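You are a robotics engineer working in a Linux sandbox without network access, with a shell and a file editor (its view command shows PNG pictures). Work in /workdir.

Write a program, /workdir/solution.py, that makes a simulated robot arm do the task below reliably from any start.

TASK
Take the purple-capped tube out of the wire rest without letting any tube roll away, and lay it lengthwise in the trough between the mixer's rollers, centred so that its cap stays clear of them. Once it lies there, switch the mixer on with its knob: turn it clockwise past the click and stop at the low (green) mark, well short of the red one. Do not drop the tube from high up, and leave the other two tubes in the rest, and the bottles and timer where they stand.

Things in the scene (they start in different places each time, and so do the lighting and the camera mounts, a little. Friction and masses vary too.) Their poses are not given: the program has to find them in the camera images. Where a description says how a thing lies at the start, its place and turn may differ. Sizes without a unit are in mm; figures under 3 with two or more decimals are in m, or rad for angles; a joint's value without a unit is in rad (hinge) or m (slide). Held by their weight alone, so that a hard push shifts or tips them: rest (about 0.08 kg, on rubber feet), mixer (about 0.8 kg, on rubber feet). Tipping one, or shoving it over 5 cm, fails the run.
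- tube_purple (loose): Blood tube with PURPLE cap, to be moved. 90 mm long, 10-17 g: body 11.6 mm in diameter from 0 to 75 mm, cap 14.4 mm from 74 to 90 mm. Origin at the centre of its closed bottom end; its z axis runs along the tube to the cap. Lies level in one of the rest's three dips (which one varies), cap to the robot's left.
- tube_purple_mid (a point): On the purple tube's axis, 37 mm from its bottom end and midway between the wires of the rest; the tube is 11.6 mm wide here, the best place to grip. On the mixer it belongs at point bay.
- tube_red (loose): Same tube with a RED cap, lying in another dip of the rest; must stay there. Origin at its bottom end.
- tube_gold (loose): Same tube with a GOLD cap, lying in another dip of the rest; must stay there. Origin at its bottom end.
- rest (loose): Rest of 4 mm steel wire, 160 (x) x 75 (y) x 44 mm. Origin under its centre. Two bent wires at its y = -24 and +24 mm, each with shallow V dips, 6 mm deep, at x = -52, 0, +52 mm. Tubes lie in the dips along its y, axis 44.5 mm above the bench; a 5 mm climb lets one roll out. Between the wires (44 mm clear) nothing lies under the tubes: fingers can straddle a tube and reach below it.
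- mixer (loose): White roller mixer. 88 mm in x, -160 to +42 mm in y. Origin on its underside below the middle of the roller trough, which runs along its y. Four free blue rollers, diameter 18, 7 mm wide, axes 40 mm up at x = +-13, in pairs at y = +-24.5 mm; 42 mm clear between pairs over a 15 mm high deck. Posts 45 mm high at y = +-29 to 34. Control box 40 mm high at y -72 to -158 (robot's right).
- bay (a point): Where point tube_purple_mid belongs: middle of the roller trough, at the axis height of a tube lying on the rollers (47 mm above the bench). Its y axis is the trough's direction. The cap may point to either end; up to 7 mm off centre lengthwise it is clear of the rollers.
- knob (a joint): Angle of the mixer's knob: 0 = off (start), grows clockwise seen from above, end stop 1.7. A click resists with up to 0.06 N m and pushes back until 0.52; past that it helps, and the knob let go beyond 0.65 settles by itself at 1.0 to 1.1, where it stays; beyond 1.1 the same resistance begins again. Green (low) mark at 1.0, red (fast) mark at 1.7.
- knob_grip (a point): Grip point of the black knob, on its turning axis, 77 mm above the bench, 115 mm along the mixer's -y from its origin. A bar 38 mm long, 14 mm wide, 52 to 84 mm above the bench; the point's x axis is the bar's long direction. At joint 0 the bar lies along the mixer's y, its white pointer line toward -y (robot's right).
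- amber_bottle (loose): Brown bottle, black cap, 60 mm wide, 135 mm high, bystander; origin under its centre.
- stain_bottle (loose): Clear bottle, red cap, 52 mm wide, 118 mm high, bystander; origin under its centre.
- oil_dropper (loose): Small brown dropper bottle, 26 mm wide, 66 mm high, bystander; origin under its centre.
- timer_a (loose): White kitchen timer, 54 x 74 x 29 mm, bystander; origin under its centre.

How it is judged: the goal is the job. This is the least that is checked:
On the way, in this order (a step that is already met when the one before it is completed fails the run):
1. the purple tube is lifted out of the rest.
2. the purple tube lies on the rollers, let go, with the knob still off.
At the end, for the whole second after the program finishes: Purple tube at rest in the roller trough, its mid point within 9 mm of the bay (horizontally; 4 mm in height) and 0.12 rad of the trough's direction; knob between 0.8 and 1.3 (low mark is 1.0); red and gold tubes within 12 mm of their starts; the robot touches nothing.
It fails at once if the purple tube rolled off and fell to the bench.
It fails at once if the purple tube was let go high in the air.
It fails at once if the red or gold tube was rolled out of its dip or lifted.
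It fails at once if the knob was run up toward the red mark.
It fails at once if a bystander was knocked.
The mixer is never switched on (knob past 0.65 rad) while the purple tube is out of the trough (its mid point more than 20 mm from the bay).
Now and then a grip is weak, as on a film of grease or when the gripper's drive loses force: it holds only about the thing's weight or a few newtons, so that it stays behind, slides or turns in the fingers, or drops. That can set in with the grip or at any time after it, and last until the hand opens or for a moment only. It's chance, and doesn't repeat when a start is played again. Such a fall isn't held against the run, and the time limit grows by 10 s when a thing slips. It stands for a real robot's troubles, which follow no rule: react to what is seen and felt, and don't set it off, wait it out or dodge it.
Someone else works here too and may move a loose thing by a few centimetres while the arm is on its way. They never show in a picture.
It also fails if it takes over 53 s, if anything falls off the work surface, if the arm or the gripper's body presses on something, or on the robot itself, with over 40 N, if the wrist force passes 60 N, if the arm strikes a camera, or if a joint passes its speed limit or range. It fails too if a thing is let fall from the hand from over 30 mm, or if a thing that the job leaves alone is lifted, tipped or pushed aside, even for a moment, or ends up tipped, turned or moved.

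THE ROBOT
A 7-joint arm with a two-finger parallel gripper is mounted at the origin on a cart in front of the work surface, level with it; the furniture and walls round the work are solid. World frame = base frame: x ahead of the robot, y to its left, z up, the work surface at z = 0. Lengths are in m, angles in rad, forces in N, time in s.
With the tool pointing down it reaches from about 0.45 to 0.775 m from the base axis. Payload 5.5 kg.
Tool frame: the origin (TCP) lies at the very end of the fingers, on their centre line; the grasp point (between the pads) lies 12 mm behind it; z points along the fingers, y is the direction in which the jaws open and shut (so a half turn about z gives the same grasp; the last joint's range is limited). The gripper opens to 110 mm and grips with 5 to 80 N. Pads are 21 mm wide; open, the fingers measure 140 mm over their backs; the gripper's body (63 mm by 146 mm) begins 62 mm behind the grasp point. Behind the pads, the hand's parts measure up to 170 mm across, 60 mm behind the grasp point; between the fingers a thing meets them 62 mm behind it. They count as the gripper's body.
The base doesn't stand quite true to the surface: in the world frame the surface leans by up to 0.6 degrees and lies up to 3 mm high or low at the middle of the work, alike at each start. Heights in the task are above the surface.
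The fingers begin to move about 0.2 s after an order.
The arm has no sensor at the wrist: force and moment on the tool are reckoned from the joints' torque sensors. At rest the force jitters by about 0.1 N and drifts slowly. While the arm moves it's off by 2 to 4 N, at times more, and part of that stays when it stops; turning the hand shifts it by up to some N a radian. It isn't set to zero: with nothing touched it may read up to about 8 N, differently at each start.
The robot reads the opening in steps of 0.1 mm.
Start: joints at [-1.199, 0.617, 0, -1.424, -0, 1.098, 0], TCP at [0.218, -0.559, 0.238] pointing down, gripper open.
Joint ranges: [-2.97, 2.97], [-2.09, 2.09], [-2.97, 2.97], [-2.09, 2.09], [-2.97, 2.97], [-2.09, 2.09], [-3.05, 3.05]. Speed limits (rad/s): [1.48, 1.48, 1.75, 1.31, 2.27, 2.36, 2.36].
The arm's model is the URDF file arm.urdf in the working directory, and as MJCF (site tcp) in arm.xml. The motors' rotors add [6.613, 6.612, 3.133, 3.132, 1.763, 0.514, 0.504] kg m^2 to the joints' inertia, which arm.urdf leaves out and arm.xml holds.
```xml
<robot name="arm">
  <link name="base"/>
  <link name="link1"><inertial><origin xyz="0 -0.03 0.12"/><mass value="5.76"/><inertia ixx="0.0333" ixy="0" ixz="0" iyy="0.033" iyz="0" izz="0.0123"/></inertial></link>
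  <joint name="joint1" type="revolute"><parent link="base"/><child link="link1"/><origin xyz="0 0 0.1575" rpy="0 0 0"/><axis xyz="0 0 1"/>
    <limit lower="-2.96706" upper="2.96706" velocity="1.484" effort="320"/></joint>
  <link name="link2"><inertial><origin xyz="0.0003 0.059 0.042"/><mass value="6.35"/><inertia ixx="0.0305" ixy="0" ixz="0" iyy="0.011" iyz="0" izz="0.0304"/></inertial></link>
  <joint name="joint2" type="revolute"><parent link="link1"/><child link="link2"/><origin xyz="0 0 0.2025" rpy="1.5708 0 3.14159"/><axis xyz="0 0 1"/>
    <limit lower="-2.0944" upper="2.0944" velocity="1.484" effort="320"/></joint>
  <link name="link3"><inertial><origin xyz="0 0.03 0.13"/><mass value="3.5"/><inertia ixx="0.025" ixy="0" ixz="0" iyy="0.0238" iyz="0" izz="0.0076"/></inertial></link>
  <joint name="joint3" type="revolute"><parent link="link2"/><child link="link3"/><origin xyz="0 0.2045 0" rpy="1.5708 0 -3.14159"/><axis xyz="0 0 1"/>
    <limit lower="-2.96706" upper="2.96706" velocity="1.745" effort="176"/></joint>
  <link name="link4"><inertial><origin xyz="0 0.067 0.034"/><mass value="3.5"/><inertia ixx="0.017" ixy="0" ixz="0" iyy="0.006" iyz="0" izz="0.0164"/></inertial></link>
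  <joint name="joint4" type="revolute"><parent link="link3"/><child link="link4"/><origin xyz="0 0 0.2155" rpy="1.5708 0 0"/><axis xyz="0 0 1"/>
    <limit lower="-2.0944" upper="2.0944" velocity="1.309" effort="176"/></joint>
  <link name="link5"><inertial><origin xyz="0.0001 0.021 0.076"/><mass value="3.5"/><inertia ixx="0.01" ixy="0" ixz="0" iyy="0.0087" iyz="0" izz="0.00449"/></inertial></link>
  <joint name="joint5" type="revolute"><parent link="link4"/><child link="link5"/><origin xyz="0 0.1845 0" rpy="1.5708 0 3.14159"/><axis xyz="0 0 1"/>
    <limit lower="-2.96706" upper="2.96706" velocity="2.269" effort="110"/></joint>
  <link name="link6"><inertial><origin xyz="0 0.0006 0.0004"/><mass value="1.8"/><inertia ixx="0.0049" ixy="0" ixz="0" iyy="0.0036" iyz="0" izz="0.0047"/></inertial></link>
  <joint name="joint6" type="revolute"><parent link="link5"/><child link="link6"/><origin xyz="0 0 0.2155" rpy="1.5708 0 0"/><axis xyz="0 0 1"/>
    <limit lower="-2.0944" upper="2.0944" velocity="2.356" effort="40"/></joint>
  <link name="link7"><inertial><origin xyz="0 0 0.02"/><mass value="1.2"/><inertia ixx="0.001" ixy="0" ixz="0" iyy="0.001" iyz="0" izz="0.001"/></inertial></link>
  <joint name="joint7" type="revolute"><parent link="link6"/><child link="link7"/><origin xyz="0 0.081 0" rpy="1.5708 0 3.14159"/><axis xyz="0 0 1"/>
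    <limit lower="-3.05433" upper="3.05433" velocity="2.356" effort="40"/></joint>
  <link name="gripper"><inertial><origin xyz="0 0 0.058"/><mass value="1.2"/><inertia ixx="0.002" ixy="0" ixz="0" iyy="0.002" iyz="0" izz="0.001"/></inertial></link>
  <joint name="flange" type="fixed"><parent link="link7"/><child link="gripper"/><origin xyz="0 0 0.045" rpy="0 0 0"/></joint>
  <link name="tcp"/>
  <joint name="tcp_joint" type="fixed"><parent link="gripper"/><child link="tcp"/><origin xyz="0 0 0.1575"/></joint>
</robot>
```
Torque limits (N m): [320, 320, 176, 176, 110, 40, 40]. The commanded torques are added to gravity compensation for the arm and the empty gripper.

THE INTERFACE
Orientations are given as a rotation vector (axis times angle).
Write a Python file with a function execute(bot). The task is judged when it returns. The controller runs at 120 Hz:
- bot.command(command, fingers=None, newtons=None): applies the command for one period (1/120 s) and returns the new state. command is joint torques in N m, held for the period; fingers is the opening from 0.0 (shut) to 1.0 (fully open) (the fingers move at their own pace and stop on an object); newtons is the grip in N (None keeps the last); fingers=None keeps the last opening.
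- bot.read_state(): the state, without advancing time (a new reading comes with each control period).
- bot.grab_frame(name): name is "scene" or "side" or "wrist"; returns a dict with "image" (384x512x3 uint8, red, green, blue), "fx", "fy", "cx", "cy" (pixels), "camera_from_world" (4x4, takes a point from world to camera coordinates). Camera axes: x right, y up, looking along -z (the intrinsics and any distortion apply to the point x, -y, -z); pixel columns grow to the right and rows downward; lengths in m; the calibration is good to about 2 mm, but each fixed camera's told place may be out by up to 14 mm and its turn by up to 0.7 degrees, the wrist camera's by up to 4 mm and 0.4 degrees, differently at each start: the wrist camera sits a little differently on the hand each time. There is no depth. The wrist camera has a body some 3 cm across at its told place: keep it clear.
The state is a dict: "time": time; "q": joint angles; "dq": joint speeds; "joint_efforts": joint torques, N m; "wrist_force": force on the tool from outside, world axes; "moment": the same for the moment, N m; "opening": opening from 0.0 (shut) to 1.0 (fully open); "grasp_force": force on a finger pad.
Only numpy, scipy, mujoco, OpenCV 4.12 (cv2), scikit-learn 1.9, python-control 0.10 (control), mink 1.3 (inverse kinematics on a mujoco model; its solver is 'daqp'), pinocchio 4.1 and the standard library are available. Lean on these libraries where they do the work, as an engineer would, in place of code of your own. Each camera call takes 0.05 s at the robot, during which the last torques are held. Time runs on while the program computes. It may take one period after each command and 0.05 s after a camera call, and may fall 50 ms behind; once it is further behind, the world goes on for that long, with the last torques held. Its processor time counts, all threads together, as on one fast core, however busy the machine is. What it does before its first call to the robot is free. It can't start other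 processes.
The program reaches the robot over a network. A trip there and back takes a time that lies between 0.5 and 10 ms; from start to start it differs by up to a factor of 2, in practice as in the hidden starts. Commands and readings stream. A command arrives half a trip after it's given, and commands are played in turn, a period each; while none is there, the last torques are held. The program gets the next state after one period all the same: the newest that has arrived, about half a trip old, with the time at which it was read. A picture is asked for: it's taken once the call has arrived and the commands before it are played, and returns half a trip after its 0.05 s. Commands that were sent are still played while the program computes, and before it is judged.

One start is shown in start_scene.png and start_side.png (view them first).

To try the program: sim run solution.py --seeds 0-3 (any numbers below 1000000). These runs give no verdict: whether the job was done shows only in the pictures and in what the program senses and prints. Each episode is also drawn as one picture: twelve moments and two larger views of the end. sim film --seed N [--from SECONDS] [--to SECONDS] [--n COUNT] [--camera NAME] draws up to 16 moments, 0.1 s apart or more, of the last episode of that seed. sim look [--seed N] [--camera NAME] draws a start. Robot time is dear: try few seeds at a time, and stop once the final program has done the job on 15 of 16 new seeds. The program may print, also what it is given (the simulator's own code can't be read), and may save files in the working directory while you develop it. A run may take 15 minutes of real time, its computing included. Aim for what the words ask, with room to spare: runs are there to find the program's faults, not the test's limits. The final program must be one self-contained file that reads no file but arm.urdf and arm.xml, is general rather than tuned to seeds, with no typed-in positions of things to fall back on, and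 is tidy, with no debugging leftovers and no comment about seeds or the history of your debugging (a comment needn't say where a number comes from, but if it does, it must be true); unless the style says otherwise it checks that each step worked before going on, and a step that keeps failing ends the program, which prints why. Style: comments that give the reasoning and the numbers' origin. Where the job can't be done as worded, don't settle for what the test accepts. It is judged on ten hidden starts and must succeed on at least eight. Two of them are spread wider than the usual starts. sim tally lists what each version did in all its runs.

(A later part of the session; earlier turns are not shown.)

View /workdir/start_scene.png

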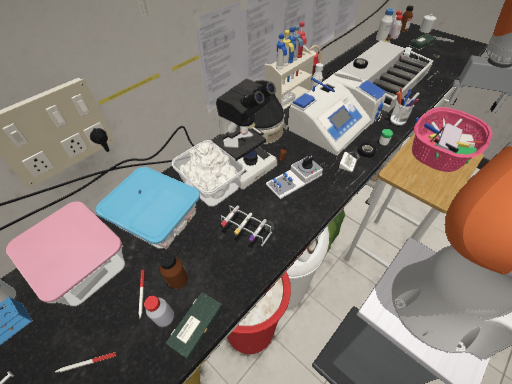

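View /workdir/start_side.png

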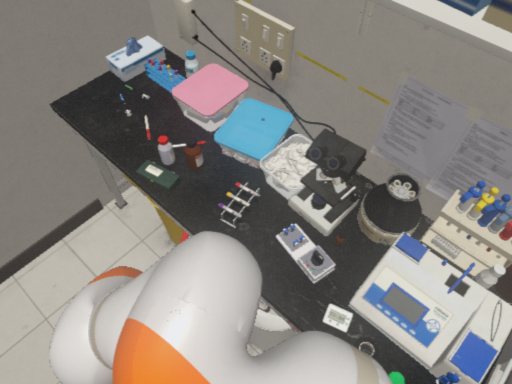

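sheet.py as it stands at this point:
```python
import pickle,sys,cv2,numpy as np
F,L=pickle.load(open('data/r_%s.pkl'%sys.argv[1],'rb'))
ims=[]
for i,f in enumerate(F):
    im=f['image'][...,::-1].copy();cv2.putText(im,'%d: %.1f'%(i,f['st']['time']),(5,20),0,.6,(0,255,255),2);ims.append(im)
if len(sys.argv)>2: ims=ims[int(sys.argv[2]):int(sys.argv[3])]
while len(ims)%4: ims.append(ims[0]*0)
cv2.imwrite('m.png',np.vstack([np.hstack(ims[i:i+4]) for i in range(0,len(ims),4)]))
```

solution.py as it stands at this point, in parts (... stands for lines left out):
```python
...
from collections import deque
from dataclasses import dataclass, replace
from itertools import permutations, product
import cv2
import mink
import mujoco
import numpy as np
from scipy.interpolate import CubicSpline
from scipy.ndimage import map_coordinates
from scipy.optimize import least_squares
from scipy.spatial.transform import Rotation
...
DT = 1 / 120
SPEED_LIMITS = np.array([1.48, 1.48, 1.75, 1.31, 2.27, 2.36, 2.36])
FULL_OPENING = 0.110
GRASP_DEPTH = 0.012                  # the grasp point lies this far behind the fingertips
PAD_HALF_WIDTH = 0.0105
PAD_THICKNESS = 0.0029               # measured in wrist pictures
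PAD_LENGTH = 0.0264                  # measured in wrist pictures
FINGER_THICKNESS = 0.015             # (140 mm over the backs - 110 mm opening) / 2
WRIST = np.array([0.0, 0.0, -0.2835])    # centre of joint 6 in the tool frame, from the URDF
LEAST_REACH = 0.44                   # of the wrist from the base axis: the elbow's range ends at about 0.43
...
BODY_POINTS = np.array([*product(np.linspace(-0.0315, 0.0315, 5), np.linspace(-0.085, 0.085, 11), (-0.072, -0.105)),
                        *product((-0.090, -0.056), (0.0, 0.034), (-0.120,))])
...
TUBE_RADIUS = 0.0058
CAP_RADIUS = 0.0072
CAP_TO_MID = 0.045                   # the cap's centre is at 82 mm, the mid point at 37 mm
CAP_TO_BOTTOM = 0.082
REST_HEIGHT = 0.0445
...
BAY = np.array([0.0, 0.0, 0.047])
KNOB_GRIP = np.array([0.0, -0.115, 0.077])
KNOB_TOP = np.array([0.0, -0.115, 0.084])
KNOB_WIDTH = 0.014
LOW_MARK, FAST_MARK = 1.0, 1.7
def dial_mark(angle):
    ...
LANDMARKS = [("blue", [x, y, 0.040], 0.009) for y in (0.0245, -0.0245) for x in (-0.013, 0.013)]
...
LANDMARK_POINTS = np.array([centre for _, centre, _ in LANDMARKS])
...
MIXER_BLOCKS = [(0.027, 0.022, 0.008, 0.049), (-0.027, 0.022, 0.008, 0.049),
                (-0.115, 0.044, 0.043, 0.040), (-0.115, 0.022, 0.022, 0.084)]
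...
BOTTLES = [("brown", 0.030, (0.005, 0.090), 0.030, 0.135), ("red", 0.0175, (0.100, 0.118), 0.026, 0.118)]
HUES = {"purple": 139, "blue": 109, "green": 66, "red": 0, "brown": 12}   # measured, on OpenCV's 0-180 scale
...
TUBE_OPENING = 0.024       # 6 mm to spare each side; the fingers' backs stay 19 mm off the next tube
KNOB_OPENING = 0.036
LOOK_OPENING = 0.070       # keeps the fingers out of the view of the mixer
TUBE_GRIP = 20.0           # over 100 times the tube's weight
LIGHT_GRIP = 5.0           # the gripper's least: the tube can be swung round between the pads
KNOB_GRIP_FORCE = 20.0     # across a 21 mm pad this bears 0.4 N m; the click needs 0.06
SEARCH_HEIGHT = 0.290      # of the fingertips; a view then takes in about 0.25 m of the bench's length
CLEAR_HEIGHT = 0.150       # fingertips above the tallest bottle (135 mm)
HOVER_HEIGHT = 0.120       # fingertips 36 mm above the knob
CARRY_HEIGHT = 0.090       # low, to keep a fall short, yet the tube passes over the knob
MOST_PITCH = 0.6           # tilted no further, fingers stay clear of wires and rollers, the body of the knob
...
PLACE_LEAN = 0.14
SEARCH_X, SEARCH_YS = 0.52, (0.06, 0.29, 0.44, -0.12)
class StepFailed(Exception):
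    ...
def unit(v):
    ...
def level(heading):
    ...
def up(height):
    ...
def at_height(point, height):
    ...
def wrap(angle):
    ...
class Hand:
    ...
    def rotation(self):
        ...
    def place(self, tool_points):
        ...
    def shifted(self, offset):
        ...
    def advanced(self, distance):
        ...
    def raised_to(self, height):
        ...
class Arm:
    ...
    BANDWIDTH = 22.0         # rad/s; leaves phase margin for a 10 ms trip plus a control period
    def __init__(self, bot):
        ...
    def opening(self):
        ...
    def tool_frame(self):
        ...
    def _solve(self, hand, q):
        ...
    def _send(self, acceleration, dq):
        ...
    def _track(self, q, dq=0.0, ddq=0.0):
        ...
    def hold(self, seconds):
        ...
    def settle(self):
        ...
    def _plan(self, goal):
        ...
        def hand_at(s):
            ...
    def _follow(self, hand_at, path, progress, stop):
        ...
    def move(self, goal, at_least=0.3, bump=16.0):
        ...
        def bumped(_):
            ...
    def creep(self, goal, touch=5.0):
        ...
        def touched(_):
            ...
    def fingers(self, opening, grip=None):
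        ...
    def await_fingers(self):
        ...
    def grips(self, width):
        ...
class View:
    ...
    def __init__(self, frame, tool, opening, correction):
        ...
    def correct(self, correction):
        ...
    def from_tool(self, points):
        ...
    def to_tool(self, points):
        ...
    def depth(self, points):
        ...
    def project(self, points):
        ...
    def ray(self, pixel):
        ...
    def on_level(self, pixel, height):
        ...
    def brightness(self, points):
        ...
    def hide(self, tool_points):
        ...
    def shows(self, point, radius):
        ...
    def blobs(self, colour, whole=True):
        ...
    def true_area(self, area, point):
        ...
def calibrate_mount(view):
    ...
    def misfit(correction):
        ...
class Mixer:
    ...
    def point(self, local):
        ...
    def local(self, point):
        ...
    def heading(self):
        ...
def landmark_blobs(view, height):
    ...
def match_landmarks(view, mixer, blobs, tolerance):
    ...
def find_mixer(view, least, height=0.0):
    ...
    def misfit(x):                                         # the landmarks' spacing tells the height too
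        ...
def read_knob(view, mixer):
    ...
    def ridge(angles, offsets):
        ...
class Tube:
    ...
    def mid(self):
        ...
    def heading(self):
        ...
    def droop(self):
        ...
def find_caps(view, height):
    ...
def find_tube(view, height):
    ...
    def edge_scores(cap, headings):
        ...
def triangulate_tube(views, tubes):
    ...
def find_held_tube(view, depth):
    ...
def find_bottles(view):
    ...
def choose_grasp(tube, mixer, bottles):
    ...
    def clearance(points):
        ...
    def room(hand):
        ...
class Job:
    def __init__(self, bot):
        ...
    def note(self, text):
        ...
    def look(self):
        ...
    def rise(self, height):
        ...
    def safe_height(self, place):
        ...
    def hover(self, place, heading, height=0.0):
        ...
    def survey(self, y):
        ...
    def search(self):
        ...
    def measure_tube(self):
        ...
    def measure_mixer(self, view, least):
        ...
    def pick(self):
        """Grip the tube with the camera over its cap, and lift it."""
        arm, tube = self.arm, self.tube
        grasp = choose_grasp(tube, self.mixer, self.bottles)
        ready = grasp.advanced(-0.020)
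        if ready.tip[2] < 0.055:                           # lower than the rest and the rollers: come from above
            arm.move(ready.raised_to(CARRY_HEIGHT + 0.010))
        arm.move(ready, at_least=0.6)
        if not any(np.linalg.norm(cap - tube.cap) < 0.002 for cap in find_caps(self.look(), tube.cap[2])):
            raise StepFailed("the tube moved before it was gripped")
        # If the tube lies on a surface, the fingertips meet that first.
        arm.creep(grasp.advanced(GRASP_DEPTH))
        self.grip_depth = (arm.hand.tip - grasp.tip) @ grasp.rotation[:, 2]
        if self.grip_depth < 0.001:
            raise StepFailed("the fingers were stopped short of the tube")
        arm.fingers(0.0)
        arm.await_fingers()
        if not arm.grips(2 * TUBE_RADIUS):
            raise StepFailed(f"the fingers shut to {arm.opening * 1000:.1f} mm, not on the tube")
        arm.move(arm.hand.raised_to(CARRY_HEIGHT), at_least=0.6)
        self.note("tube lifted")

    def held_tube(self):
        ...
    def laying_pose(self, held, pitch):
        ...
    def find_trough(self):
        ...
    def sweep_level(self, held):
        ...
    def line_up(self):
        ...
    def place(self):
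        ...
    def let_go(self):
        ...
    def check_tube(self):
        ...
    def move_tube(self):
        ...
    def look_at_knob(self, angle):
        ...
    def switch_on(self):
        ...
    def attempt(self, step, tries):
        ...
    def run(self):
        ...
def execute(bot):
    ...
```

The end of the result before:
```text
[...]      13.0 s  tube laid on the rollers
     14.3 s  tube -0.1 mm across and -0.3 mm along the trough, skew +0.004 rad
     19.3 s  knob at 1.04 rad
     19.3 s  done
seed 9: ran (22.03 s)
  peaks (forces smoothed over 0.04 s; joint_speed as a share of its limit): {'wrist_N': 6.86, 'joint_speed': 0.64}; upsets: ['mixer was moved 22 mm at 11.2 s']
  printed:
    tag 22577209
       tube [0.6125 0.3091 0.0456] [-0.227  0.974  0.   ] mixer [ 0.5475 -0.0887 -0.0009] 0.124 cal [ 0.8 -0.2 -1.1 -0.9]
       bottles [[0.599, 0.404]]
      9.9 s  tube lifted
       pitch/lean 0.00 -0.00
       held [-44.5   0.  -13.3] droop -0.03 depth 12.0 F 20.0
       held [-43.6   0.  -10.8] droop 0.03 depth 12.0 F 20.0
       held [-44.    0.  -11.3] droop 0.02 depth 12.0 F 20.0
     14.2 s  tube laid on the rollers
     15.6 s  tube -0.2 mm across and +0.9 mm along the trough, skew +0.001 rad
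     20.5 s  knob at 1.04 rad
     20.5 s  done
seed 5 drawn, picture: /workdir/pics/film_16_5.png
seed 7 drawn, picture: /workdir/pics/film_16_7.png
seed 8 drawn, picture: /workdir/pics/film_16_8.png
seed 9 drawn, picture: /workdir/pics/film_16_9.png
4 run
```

```bash
cd /workdir; python sheet.py 22577150; python - <<'E'
import pickle,numpy as np
np.set_printoptions(precision=2,suppress=True,linewidth=160)
F,L=pickle.load(open('data/r_22577187.pkl','rb'))
for f in F[:7]: print(round(f['st']['time'],1),f['tool'][:3,3]*1000)
for r in L[(L[:,0]>4)&(L[:,0]<14)][::40]: print(r[:8])
E
```

View /workdir/m.png

```text
3.4 [520.02  60.07 289.99]
4.6 [520.02 290.12 290.01]
5.7 [519.99 440.11 290.  ]
9.4 [ 519.97 -120.01  290.  ]
10.7 [519.98 204.64 289.98]
11.8 [503.92 118.04 119.89]
12.5 [446.6  135.83 120.02]
[ 4.01  0.36  0.47  0.   -1.52  0.    1.16 -1.21]
[ 4.34  0.51  0.55 -0.   -1.38 -0.    1.2  -1.06]
[ 4.74  0.51  0.56 -0.   -1.38 -0.    1.21 -1.06]
[ 5.08  0.6   0.64  0.   -1.25  0.    1.26 -0.97]
[ 5.41  0.7   0.76 -0.   -1.05  0.    1.34 -0.88]
[ 5.8   0.7   0.77 -0.   -1.03  0.    1.35 -0.87]
[ 6.13  0.7   0.76 -0.   -1.05 -0.    1.34 -0.87]
[ 6.47  0.66  0.71  0.   -1.12  0.    1.31 -0.91]
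[ 6.8   0.59  0.63 -0.   -1.26 -0.    1.25 -0.98]
[ 7.13  0.48  0.54 -0.   -1.41 -0.    1.19 -1.09]
[ 7.47  0.32  0.45 -0.   -1.54  0.    1.15 -1.25]
[ 7.8   0.14  0.4  -0.   -1.61 -0.    1.12 -1.43]
[ 8.13 -0.02  0.39  0.   -1.63 -0.    1.12 -1.59]
[ 8.47 -0.14  0.4   0.   -1.61  0.    1.12 -1.71]
[ 8.8  -0.21  0.42  0.   -1.6  -0.    1.13 -1.78]
[ 9.13 -0.23  0.42  0.   -1.59 -0.    1.13 -1.8 ]
[ 9.53 -0.23  0.42 -0.   -1.59 -0.    1.13 -1.8 ]
[ 9.86 -0.07  0.39  0.   -1.63  0.    1.12 -1.64]
[10.19  0.25  0.43  0.   -1.58  0.    1.13 -1.33]
[10.53  0.37  0.47 -0.   -1.51 -0.    1.16 -1.2 ]
[10.93  0.37  0.48 -0.   -1.52 -0.    1.14 -1.19]
[11.26  0.29  0.55 -0.   -1.69  0.    0.9  -1.1 ]
[11.59  0.23  0.63  0.   -1.77 -0.    0.74 -1.04]
[11.99  0.24  0.62  0.   -1.8   0.    0.73 -1.03]
[12.32  0.29  0.55 -0.   -1.92  0.    0.67 -0.97]
[12.72  0.31  0.58  0.   -1.92  0.    0.65 -0.96]
[13.05  0.35  0.69  0.   -1.88 -0.    0.57 -0.92]
[13.44  0.35  0.69 -0.   -1.88  0.    0.57 -0.92]
[13.78  0.35  0.71  0.   -1.88  0.    0.55 -0.92]
```

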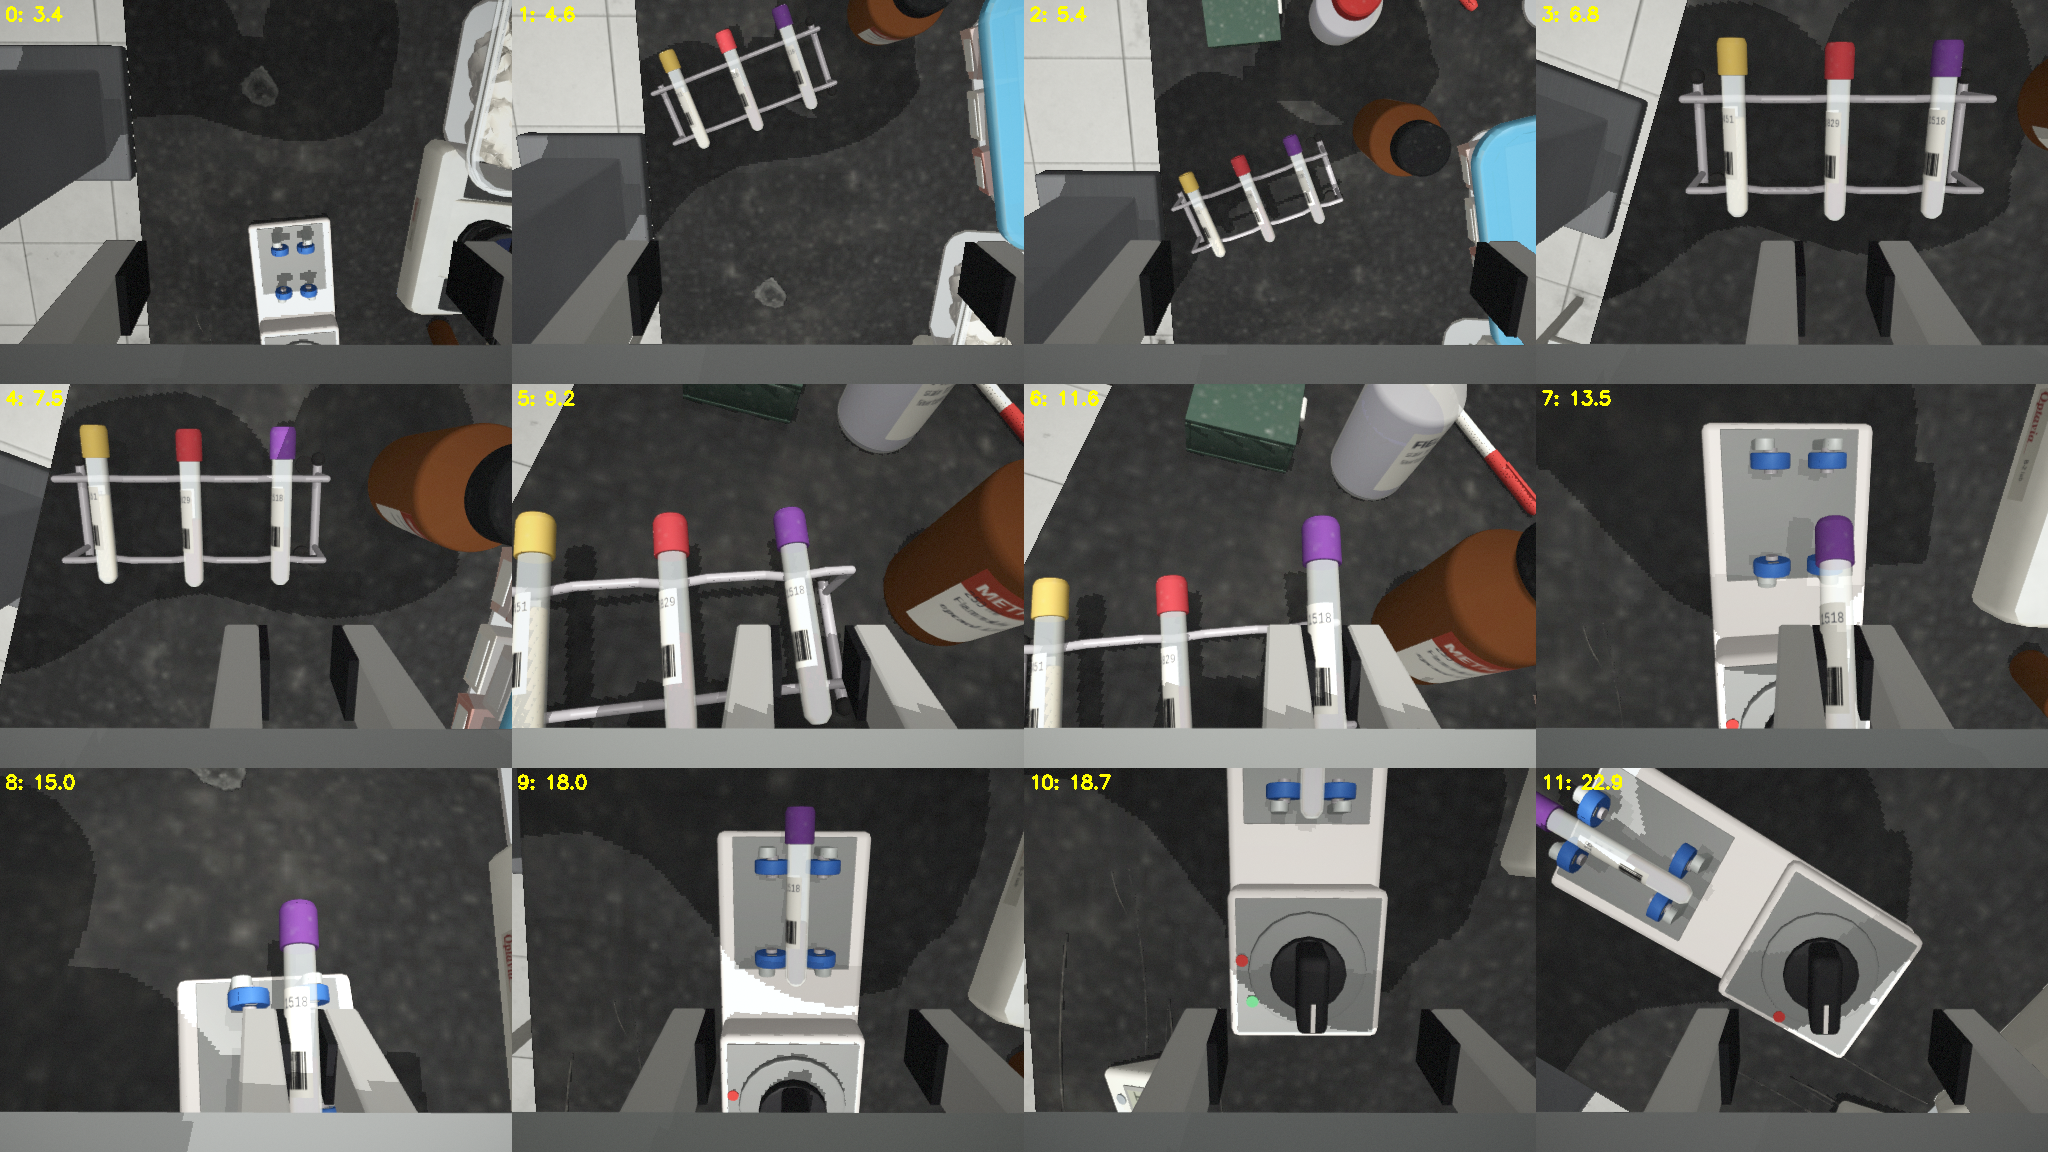

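```bash
cd /workdir; sed -i 's/SEARCH_X, SEARCH_YS = 0.52, .*/SEARCH_X, SEARCH_YS = 0.52, (-0.03, 0.14, 0.30, 0.44, -0.18)/' solution.py
cat > hookA.py <<'E'
def HOOK(s,f,n):
    l=getattr(s,'last',None)
    if l and l[0]=='tube lifted' and not hasattr(s,'t0'): s.t0=l[1]
    if hasattr(s,'t0') and 0.75<s.st['time']-s.t0<1.0: return 0.125,n
    return f,n
E
cat solution.py tail.py hookA.py > devA.py; sim run devA.py --seeds 3
cat > hookC.py <<'E'
def HOOK(s,f,n):
    l=getattr(s,'last',None)
    if l and l[0]=='tube lifted' and not hasattr(s,'t0'): s.t0=l[1]
    if hasattr(s,'t0') and 0.1<s.st['time']-s.t0<1.2: return 11.57/110,5
    return f,n
E
cat solution.py tail.py hookC.py > devC.py; sim run devC.py --seeds 4
```

```text
seed 3: ran (44.23 s)
  peaks (forces smoothed over 0.04 s; joint_speed as a share of its limit): {'wrist_N': 5.55, 'joint_speed': 1.0}; upsets: ['mixer was moved 25 mm at 3.1 s']
  printed:
    tag 22654121
       tube [0.5633 0.3033 0.0453] [-0.231  0.973  0.   ] mixer [ 0.5485 -0.0322 -0.002 ] 0.114 cal [-0.7 -0.2 -1.7 -1.4]
       bottles []
     10.1 s  tube lifted
       pitch/lean 0.00 -0.00
       held [-45.2   0.  -14.2] droop -0.05 depth 12.0 F 20.0
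     11.9 s  move_tube: the tube slipped out of the fingers
       tube [0.5976 0.0094 0.0196] [-0.97  -0.167  0.176] mixer [ 0.5485 -0.0322 -0.002 ] 0.114 cal [-0.7 -0.2 -1.7 -1.4]
       bottles []
     26.1 s  tube lifted
       pitch/lean 0.00 -0.00
       held [-45.3   0.  -23.3] droop -0.24 depth 12.0 F 20.0
       held [-45.3   0.  -23.5] droop -0.25 depth 12.0 F 20.0
       held [-45.4   0.  -23.6] droop -0.25 depth 12.0 F 20.0
     35.8 s  tube laid on the rollers
     37.8 s  tube -0.2 mm across and -1.8 mm along the trough, skew +0.001 rad
     42.7 s  knob at 1.03 rad
     42.7 s  done
seed 3 drawn, picture: /workdir/pics/film_17_3.png
1 run
seed 4: ran (32.08 s)
  peaks (forces smoothed over 0.04 s; joint_speed as a share of its limit): {'wrist_N': 5.63, 'joint_speed': 0.69}
  printed:
    tag 22723186
       tube [0.495  0.1976 0.0454] [0.294 0.956 0.   ] mixer [ 0.5759 -0.0208 -0.0017] -0.195 cal [-0.8 -2.1  2.7 -2.6]
       bottles []
      9.3 s  tube lifted
       pitch/lean 0.00 -0.00
       held [-44.9   0.   -8.7] droop 0.07 depth 12.0 F 4.9
     10.6 s  move_tube: the tube slipped out of the fingers
     10.7 s  move_tube: the tube slipped out of the fingers
       tube [0.5181 0.1215 0.0536] [-0.612 -0.738  0.285] mixer [ 0.5759 -0.0208 -0.0017] -0.194 cal [-0.8 -2.1  2.7 -2.6]
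       bottles []
     21.1 s  move_tube: the fingers were stopped short of the tube
       tube [0.518  0.1218 0.0534] [0.438 0.671 0.599] mixer [ 0.5759 -0.0208 -0.0017] -0.194 cal [-0.8 -2.1  2.7 -2.6]
       bottles []
     30.1 s  tube lifted
       pitch/lean 0.00 -0.00
     30.2 s  move_tube: the tube slipped out of the fingers
     30.4 s  move_tube: the tube slipped out of the fingers
     30.6 s  move_tube: the tube slipped out of the fingers
     30.6 s  giving up: move_tube failed 6 times
seed 4 drawn, picture: /workdir/pics/film_18_4.png
1 run
```

```bash
cd /workdir; python sheet.py 22654121 5 21; cp m.png m1.png; python sheet.py 22723186 5 25; python - <<'E'
import pickle,numpy as np
np.set_printoptions(precision=2,suppress=True,linewidth=160)
F,L=pickle.load(open('data/r_22654121.pkl','rb'))
for f in F: print(round(f['st']['time'],1),f['tool'][:3,3]*1000)
v=np.abs(np.diff(L[:,1:8],axis=0))/np.maximum(np.diff(L[:,0]),1/120)[:,None]/[1.48,1.48,1.75,1.31,2.27,2.36,2.36]
i=v.max(1).argmax();print(L[i,0],v[i])
for r in L[i-60:i+60:6]: print(r[:8])
E
```

View /workdir/m1.png

View /workdir/m.png

```text
2.8 [520.01 -29.98 290.01]
3.8 [520.   140.15 289.98]
4.8 [519.98 300.12 290.03]
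5.3 [520.02 298.94 289.97]
6.4 [521.95 215.94 119.88]
7.0 [580.33 229.88 120.05]
7.8 [573.75 259.53  65.32]
10.2 [573.63 259.52  90.06]
11.9 [557.01 -71.64  89.99]
22.0 [651.04  79.75 120.04]
22.6 [661.02  20.62 120.03]
23.8 [641.3   16.98  31.65]
26.2 [641.2   16.98  90.03]
33.6 [557.03 -71.55  90.01]
34.7 [551.07 -34.59  59.73]
37.8 [552.39 -59.91 120.02]
38.5 [ 562.42 -144.06  120.  ]
42.7 [ 562.4  -144.16  119.96]
26.5 [0.   0.01 0.   0.   0.   0.   1.  ]
[25.94  0.03  0.9  -0.01 -1.35  0.01  0.89  3.05]
[25.99  0.03  0.9  -0.01 -1.34  0.01  0.9   3.05]
[26.04  0.03  0.9  -0.01 -1.34  0.01  0.9   3.05]
[26.09  0.03  0.9  -0.01 -1.35  0.01  0.9   3.05]
[26.14  0.03  0.9  -0.01 -1.35  0.01  0.9   3.05]
[26.19  0.03  0.9  -0.01 -1.34  0.01  0.9   3.05]
[26.3   0.03  0.9  -0.01 -1.34  0.01  0.9   3.05]
[26.35  0.03  0.9  -0.01 -1.34  0.01  0.9   3.05]
[26.4   0.03  0.9  -0.01 -1.34  0.01  0.9   3.05]
[26.45  0.03  0.9  -0.01 -1.34  0.01  0.9   3.05]
[26.5   0.03  0.9  -0.01 -1.35  0.01  0.9   2.98]
[26.55  0.03  0.9  -0.01 -1.35  0.01  0.9   2.87]
[26.6   0.03  0.9  -0.01 -1.35  0.01  0.9   2.78]
[26.65  0.03  0.9  -0.01 -1.35  0.01  0.9   2.78]
[26.7   0.03  0.9  -0.01 -1.35  0.01  0.9   2.81]
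[26.75  0.03  0.9  -0.01 -1.35  0.01  0.9   2.85]
[26.8   0.03  0.9  -0.01 -1.35  0.01  0.9   2.88]
[26.85  0.03  0.9  -0.01 -1.35  0.01  0.9   2.91]
[26.9   0.03  0.9  -0.01 -1.35  0.01  0.9   2.93]
[26.95  0.03  0.9  -0.01 -1.35  0.01  0.9   2.94]
```

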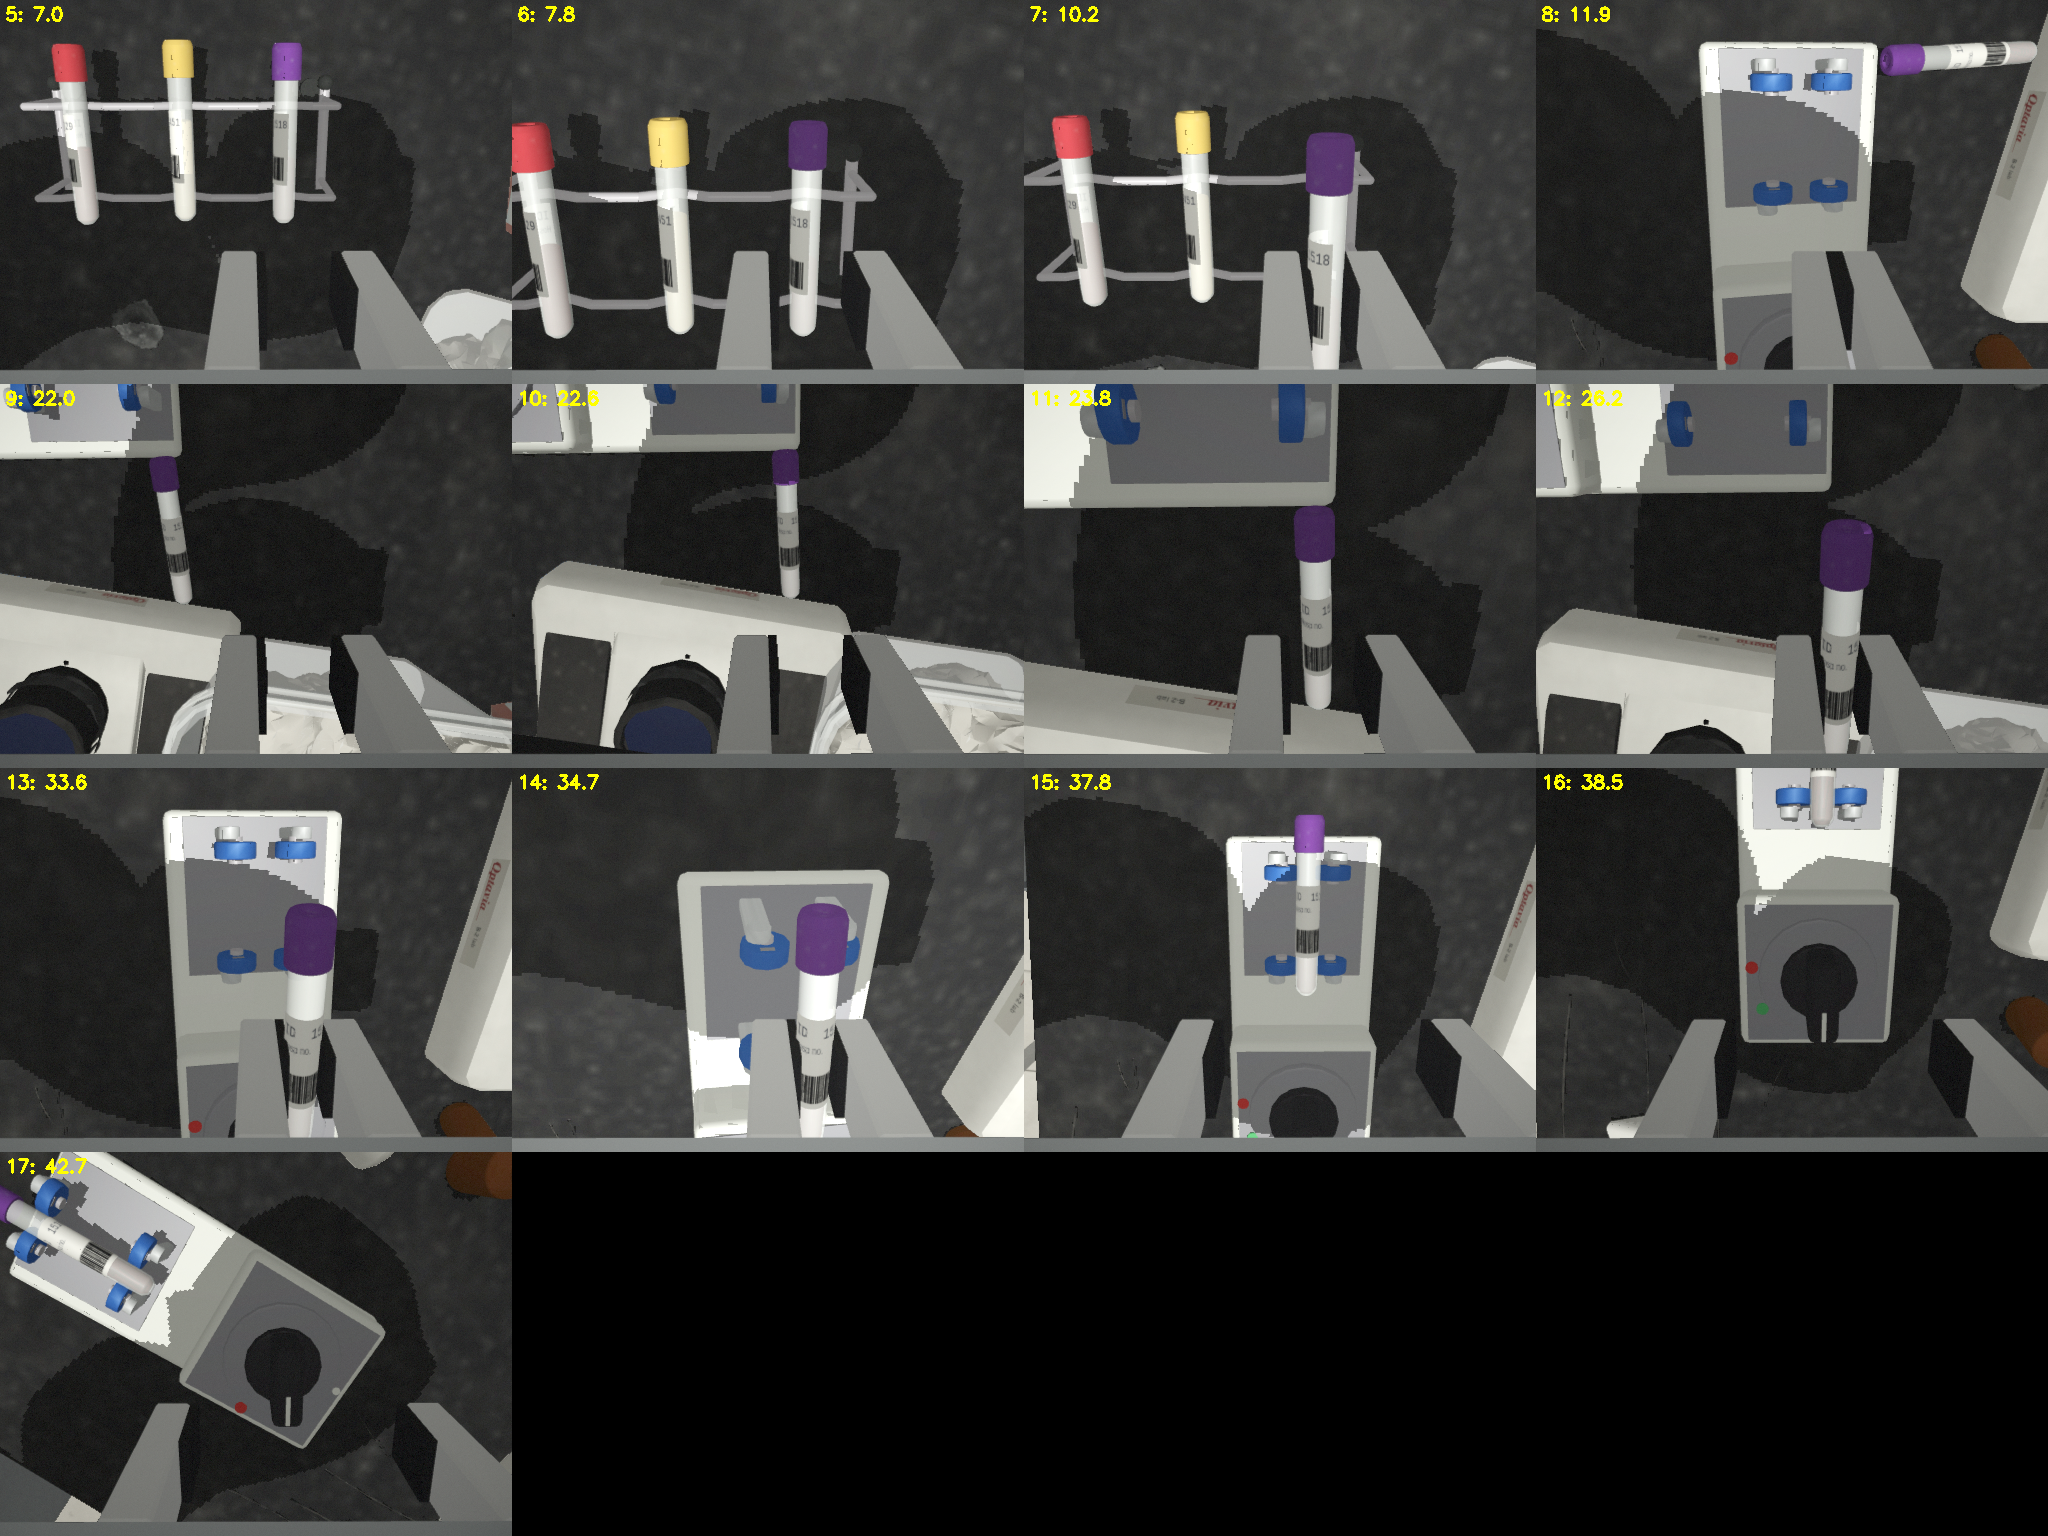

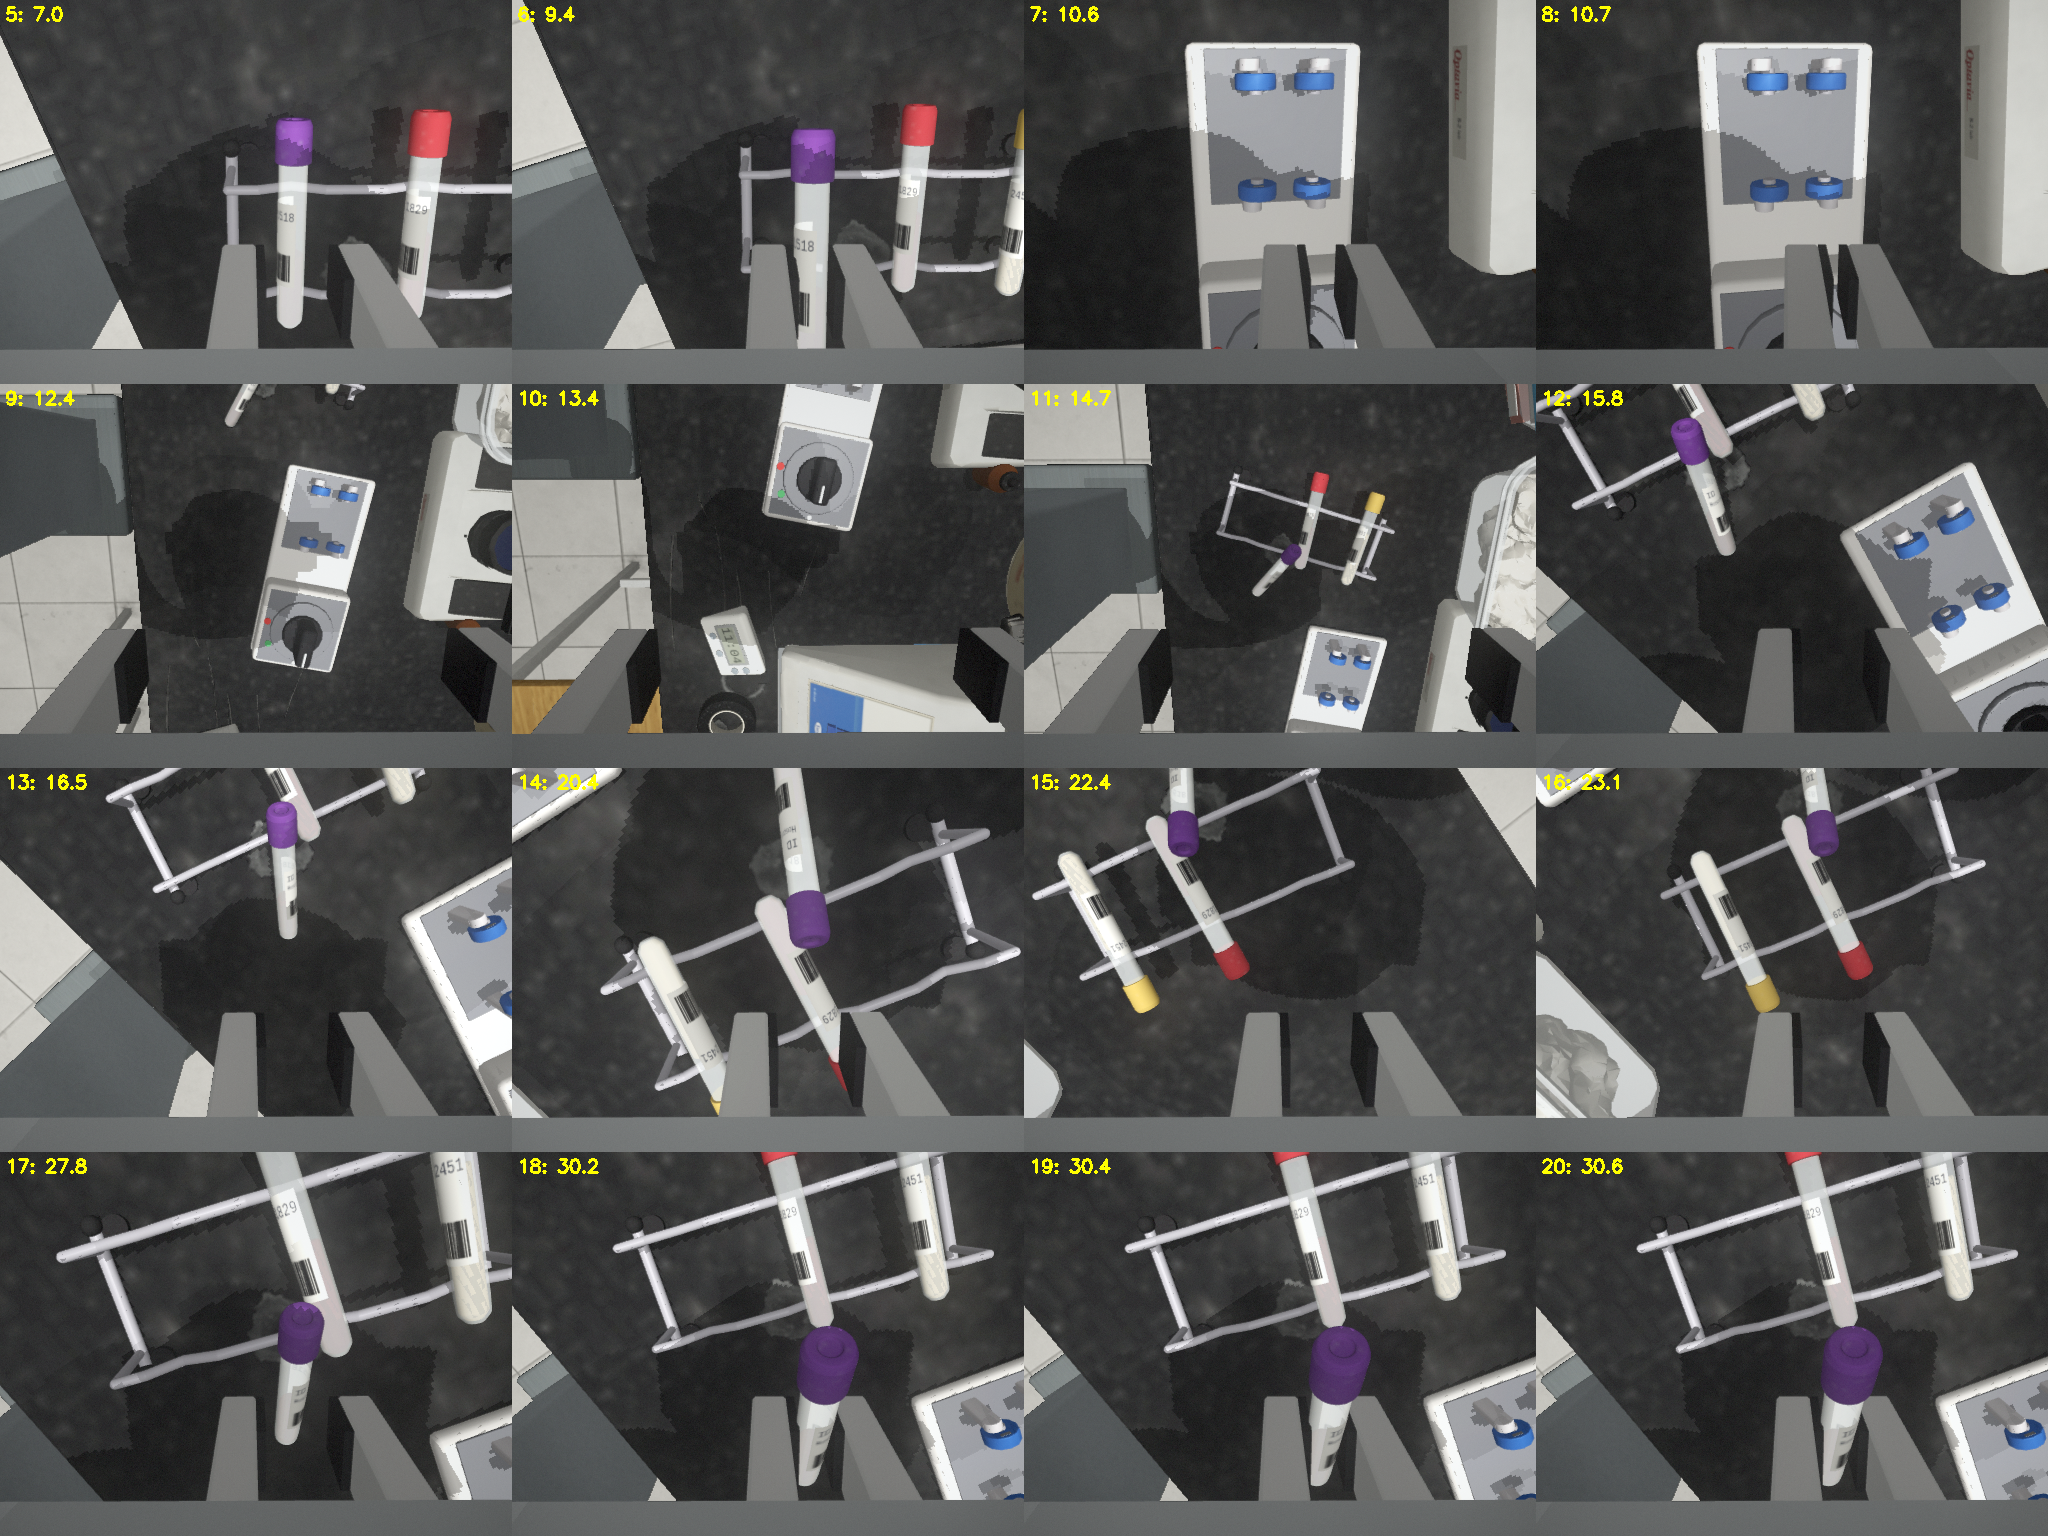

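```bash
cd /workdir; cat > ikt.py <<'E'
import numpy as np
from solution import *
np.set_printoptions(precision=2,suppress=True,linewidth=160)
class B:
    def read_state(s): return dict(q=np.array([-.13,.75,0,-1.6,0,.8,-1.8]),opening=1)
a=Arm(B());print(a.limits[0].lower,a.limits[0].upper,a.hand)
h,p,l=a._plan(Hand(np.array([.651,.08,.12]),-2.97));print(p(np.linspace(0,1,30)))
E
python ikt.py
```

```text
[-2.91 -2.05 -2.91 -2.05 -2.91 -2.05 -2.99] [2.91 2.05 2.91 2.05 2.91 2.05 2.99] Hand(tip=array([ 0.56, -0.07,  0.1 ]), heading=np.float64(1.6699897731979059), pitch=0.0, lean=0.0)
[[-0.13  0.75  0.   -1.6   0.    0.8  -1.8 ]
 [-0.12  0.75 -0.   -1.6  -0.    0.8  -1.63]
 [-0.11  0.75 -0.   -1.59 -0.    0.8  -1.46]
 [-0.1   0.76 -0.   -1.58 -0.    0.8  -1.29]
 [-0.09  0.76 -0.   -1.57 -0.    0.81 -1.12]
 [-0.08  0.76 -0.   -1.57 -0.    0.81 -0.95]
 [-0.07  0.77 -0.   -1.56 -0.    0.82 -0.78]
 [-0.06  0.77 -0.   -1.55 -0.    0.83 -0.61]
 [-0.05  0.77 -0.   -1.54 -0.    0.83 -0.44]
 [-0.04  0.78 -0.   -1.53 -0.    0.84 -0.27]
 [-0.03  0.78 -0.   -1.52 -0.    0.84 -0.1 ]
 [-0.03  0.78 -0.   -1.51 -0.    0.85  0.06]
 [-0.02  0.79 -0.   -1.5  -0.    0.85  0.23]
 [-0.01  0.79 -0.   -1.49 -0.    0.86  0.4 ]
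 [ 0.    0.8  -0.   -1.48 -0.    0.87  0.57]
 [ 0.01  0.8  -0.   -1.46 -0.    0.87  0.74]
 [ 0.02  0.81 -0.   -1.45 -0.    0.88  0.91]
 [ 0.03  0.81  0.   -1.44 -0.    0.89  1.08]
 [ 0.04  0.82 -0.   -1.43  0.    0.89  1.25]
 [ 0.04  0.82 -0.   -1.42  0.    0.9   1.41]
 [ 0.05  0.83  0.   -1.41 -0.    0.91  1.58]
 [ 0.06  0.83 -0.   -1.39  0.    0.92  1.75]
 [ 0.07  0.84 -0.   -1.38  0.    0.92  1.92]
 [ 0.08  0.84  0.   -1.37 -0.    0.93  2.09]
 [ 0.08  0.85  0.   -1.35 -0.    0.94  2.25]
 [ 0.09  0.86 -0.   -1.34  0.    0.95  2.42]
 [ 0.1   0.86  0.   -1.33 -0.    0.95  2.59]
 [ 0.1   0.87  0.01 -1.31 -0.01  0.96  2.76]
 [ 0.13  0.88 -0.03 -1.3   0.03  0.97  2.91]
 [ 0.22  0.89 -0.17 -1.28  0.16  0.98  2.99]]
```

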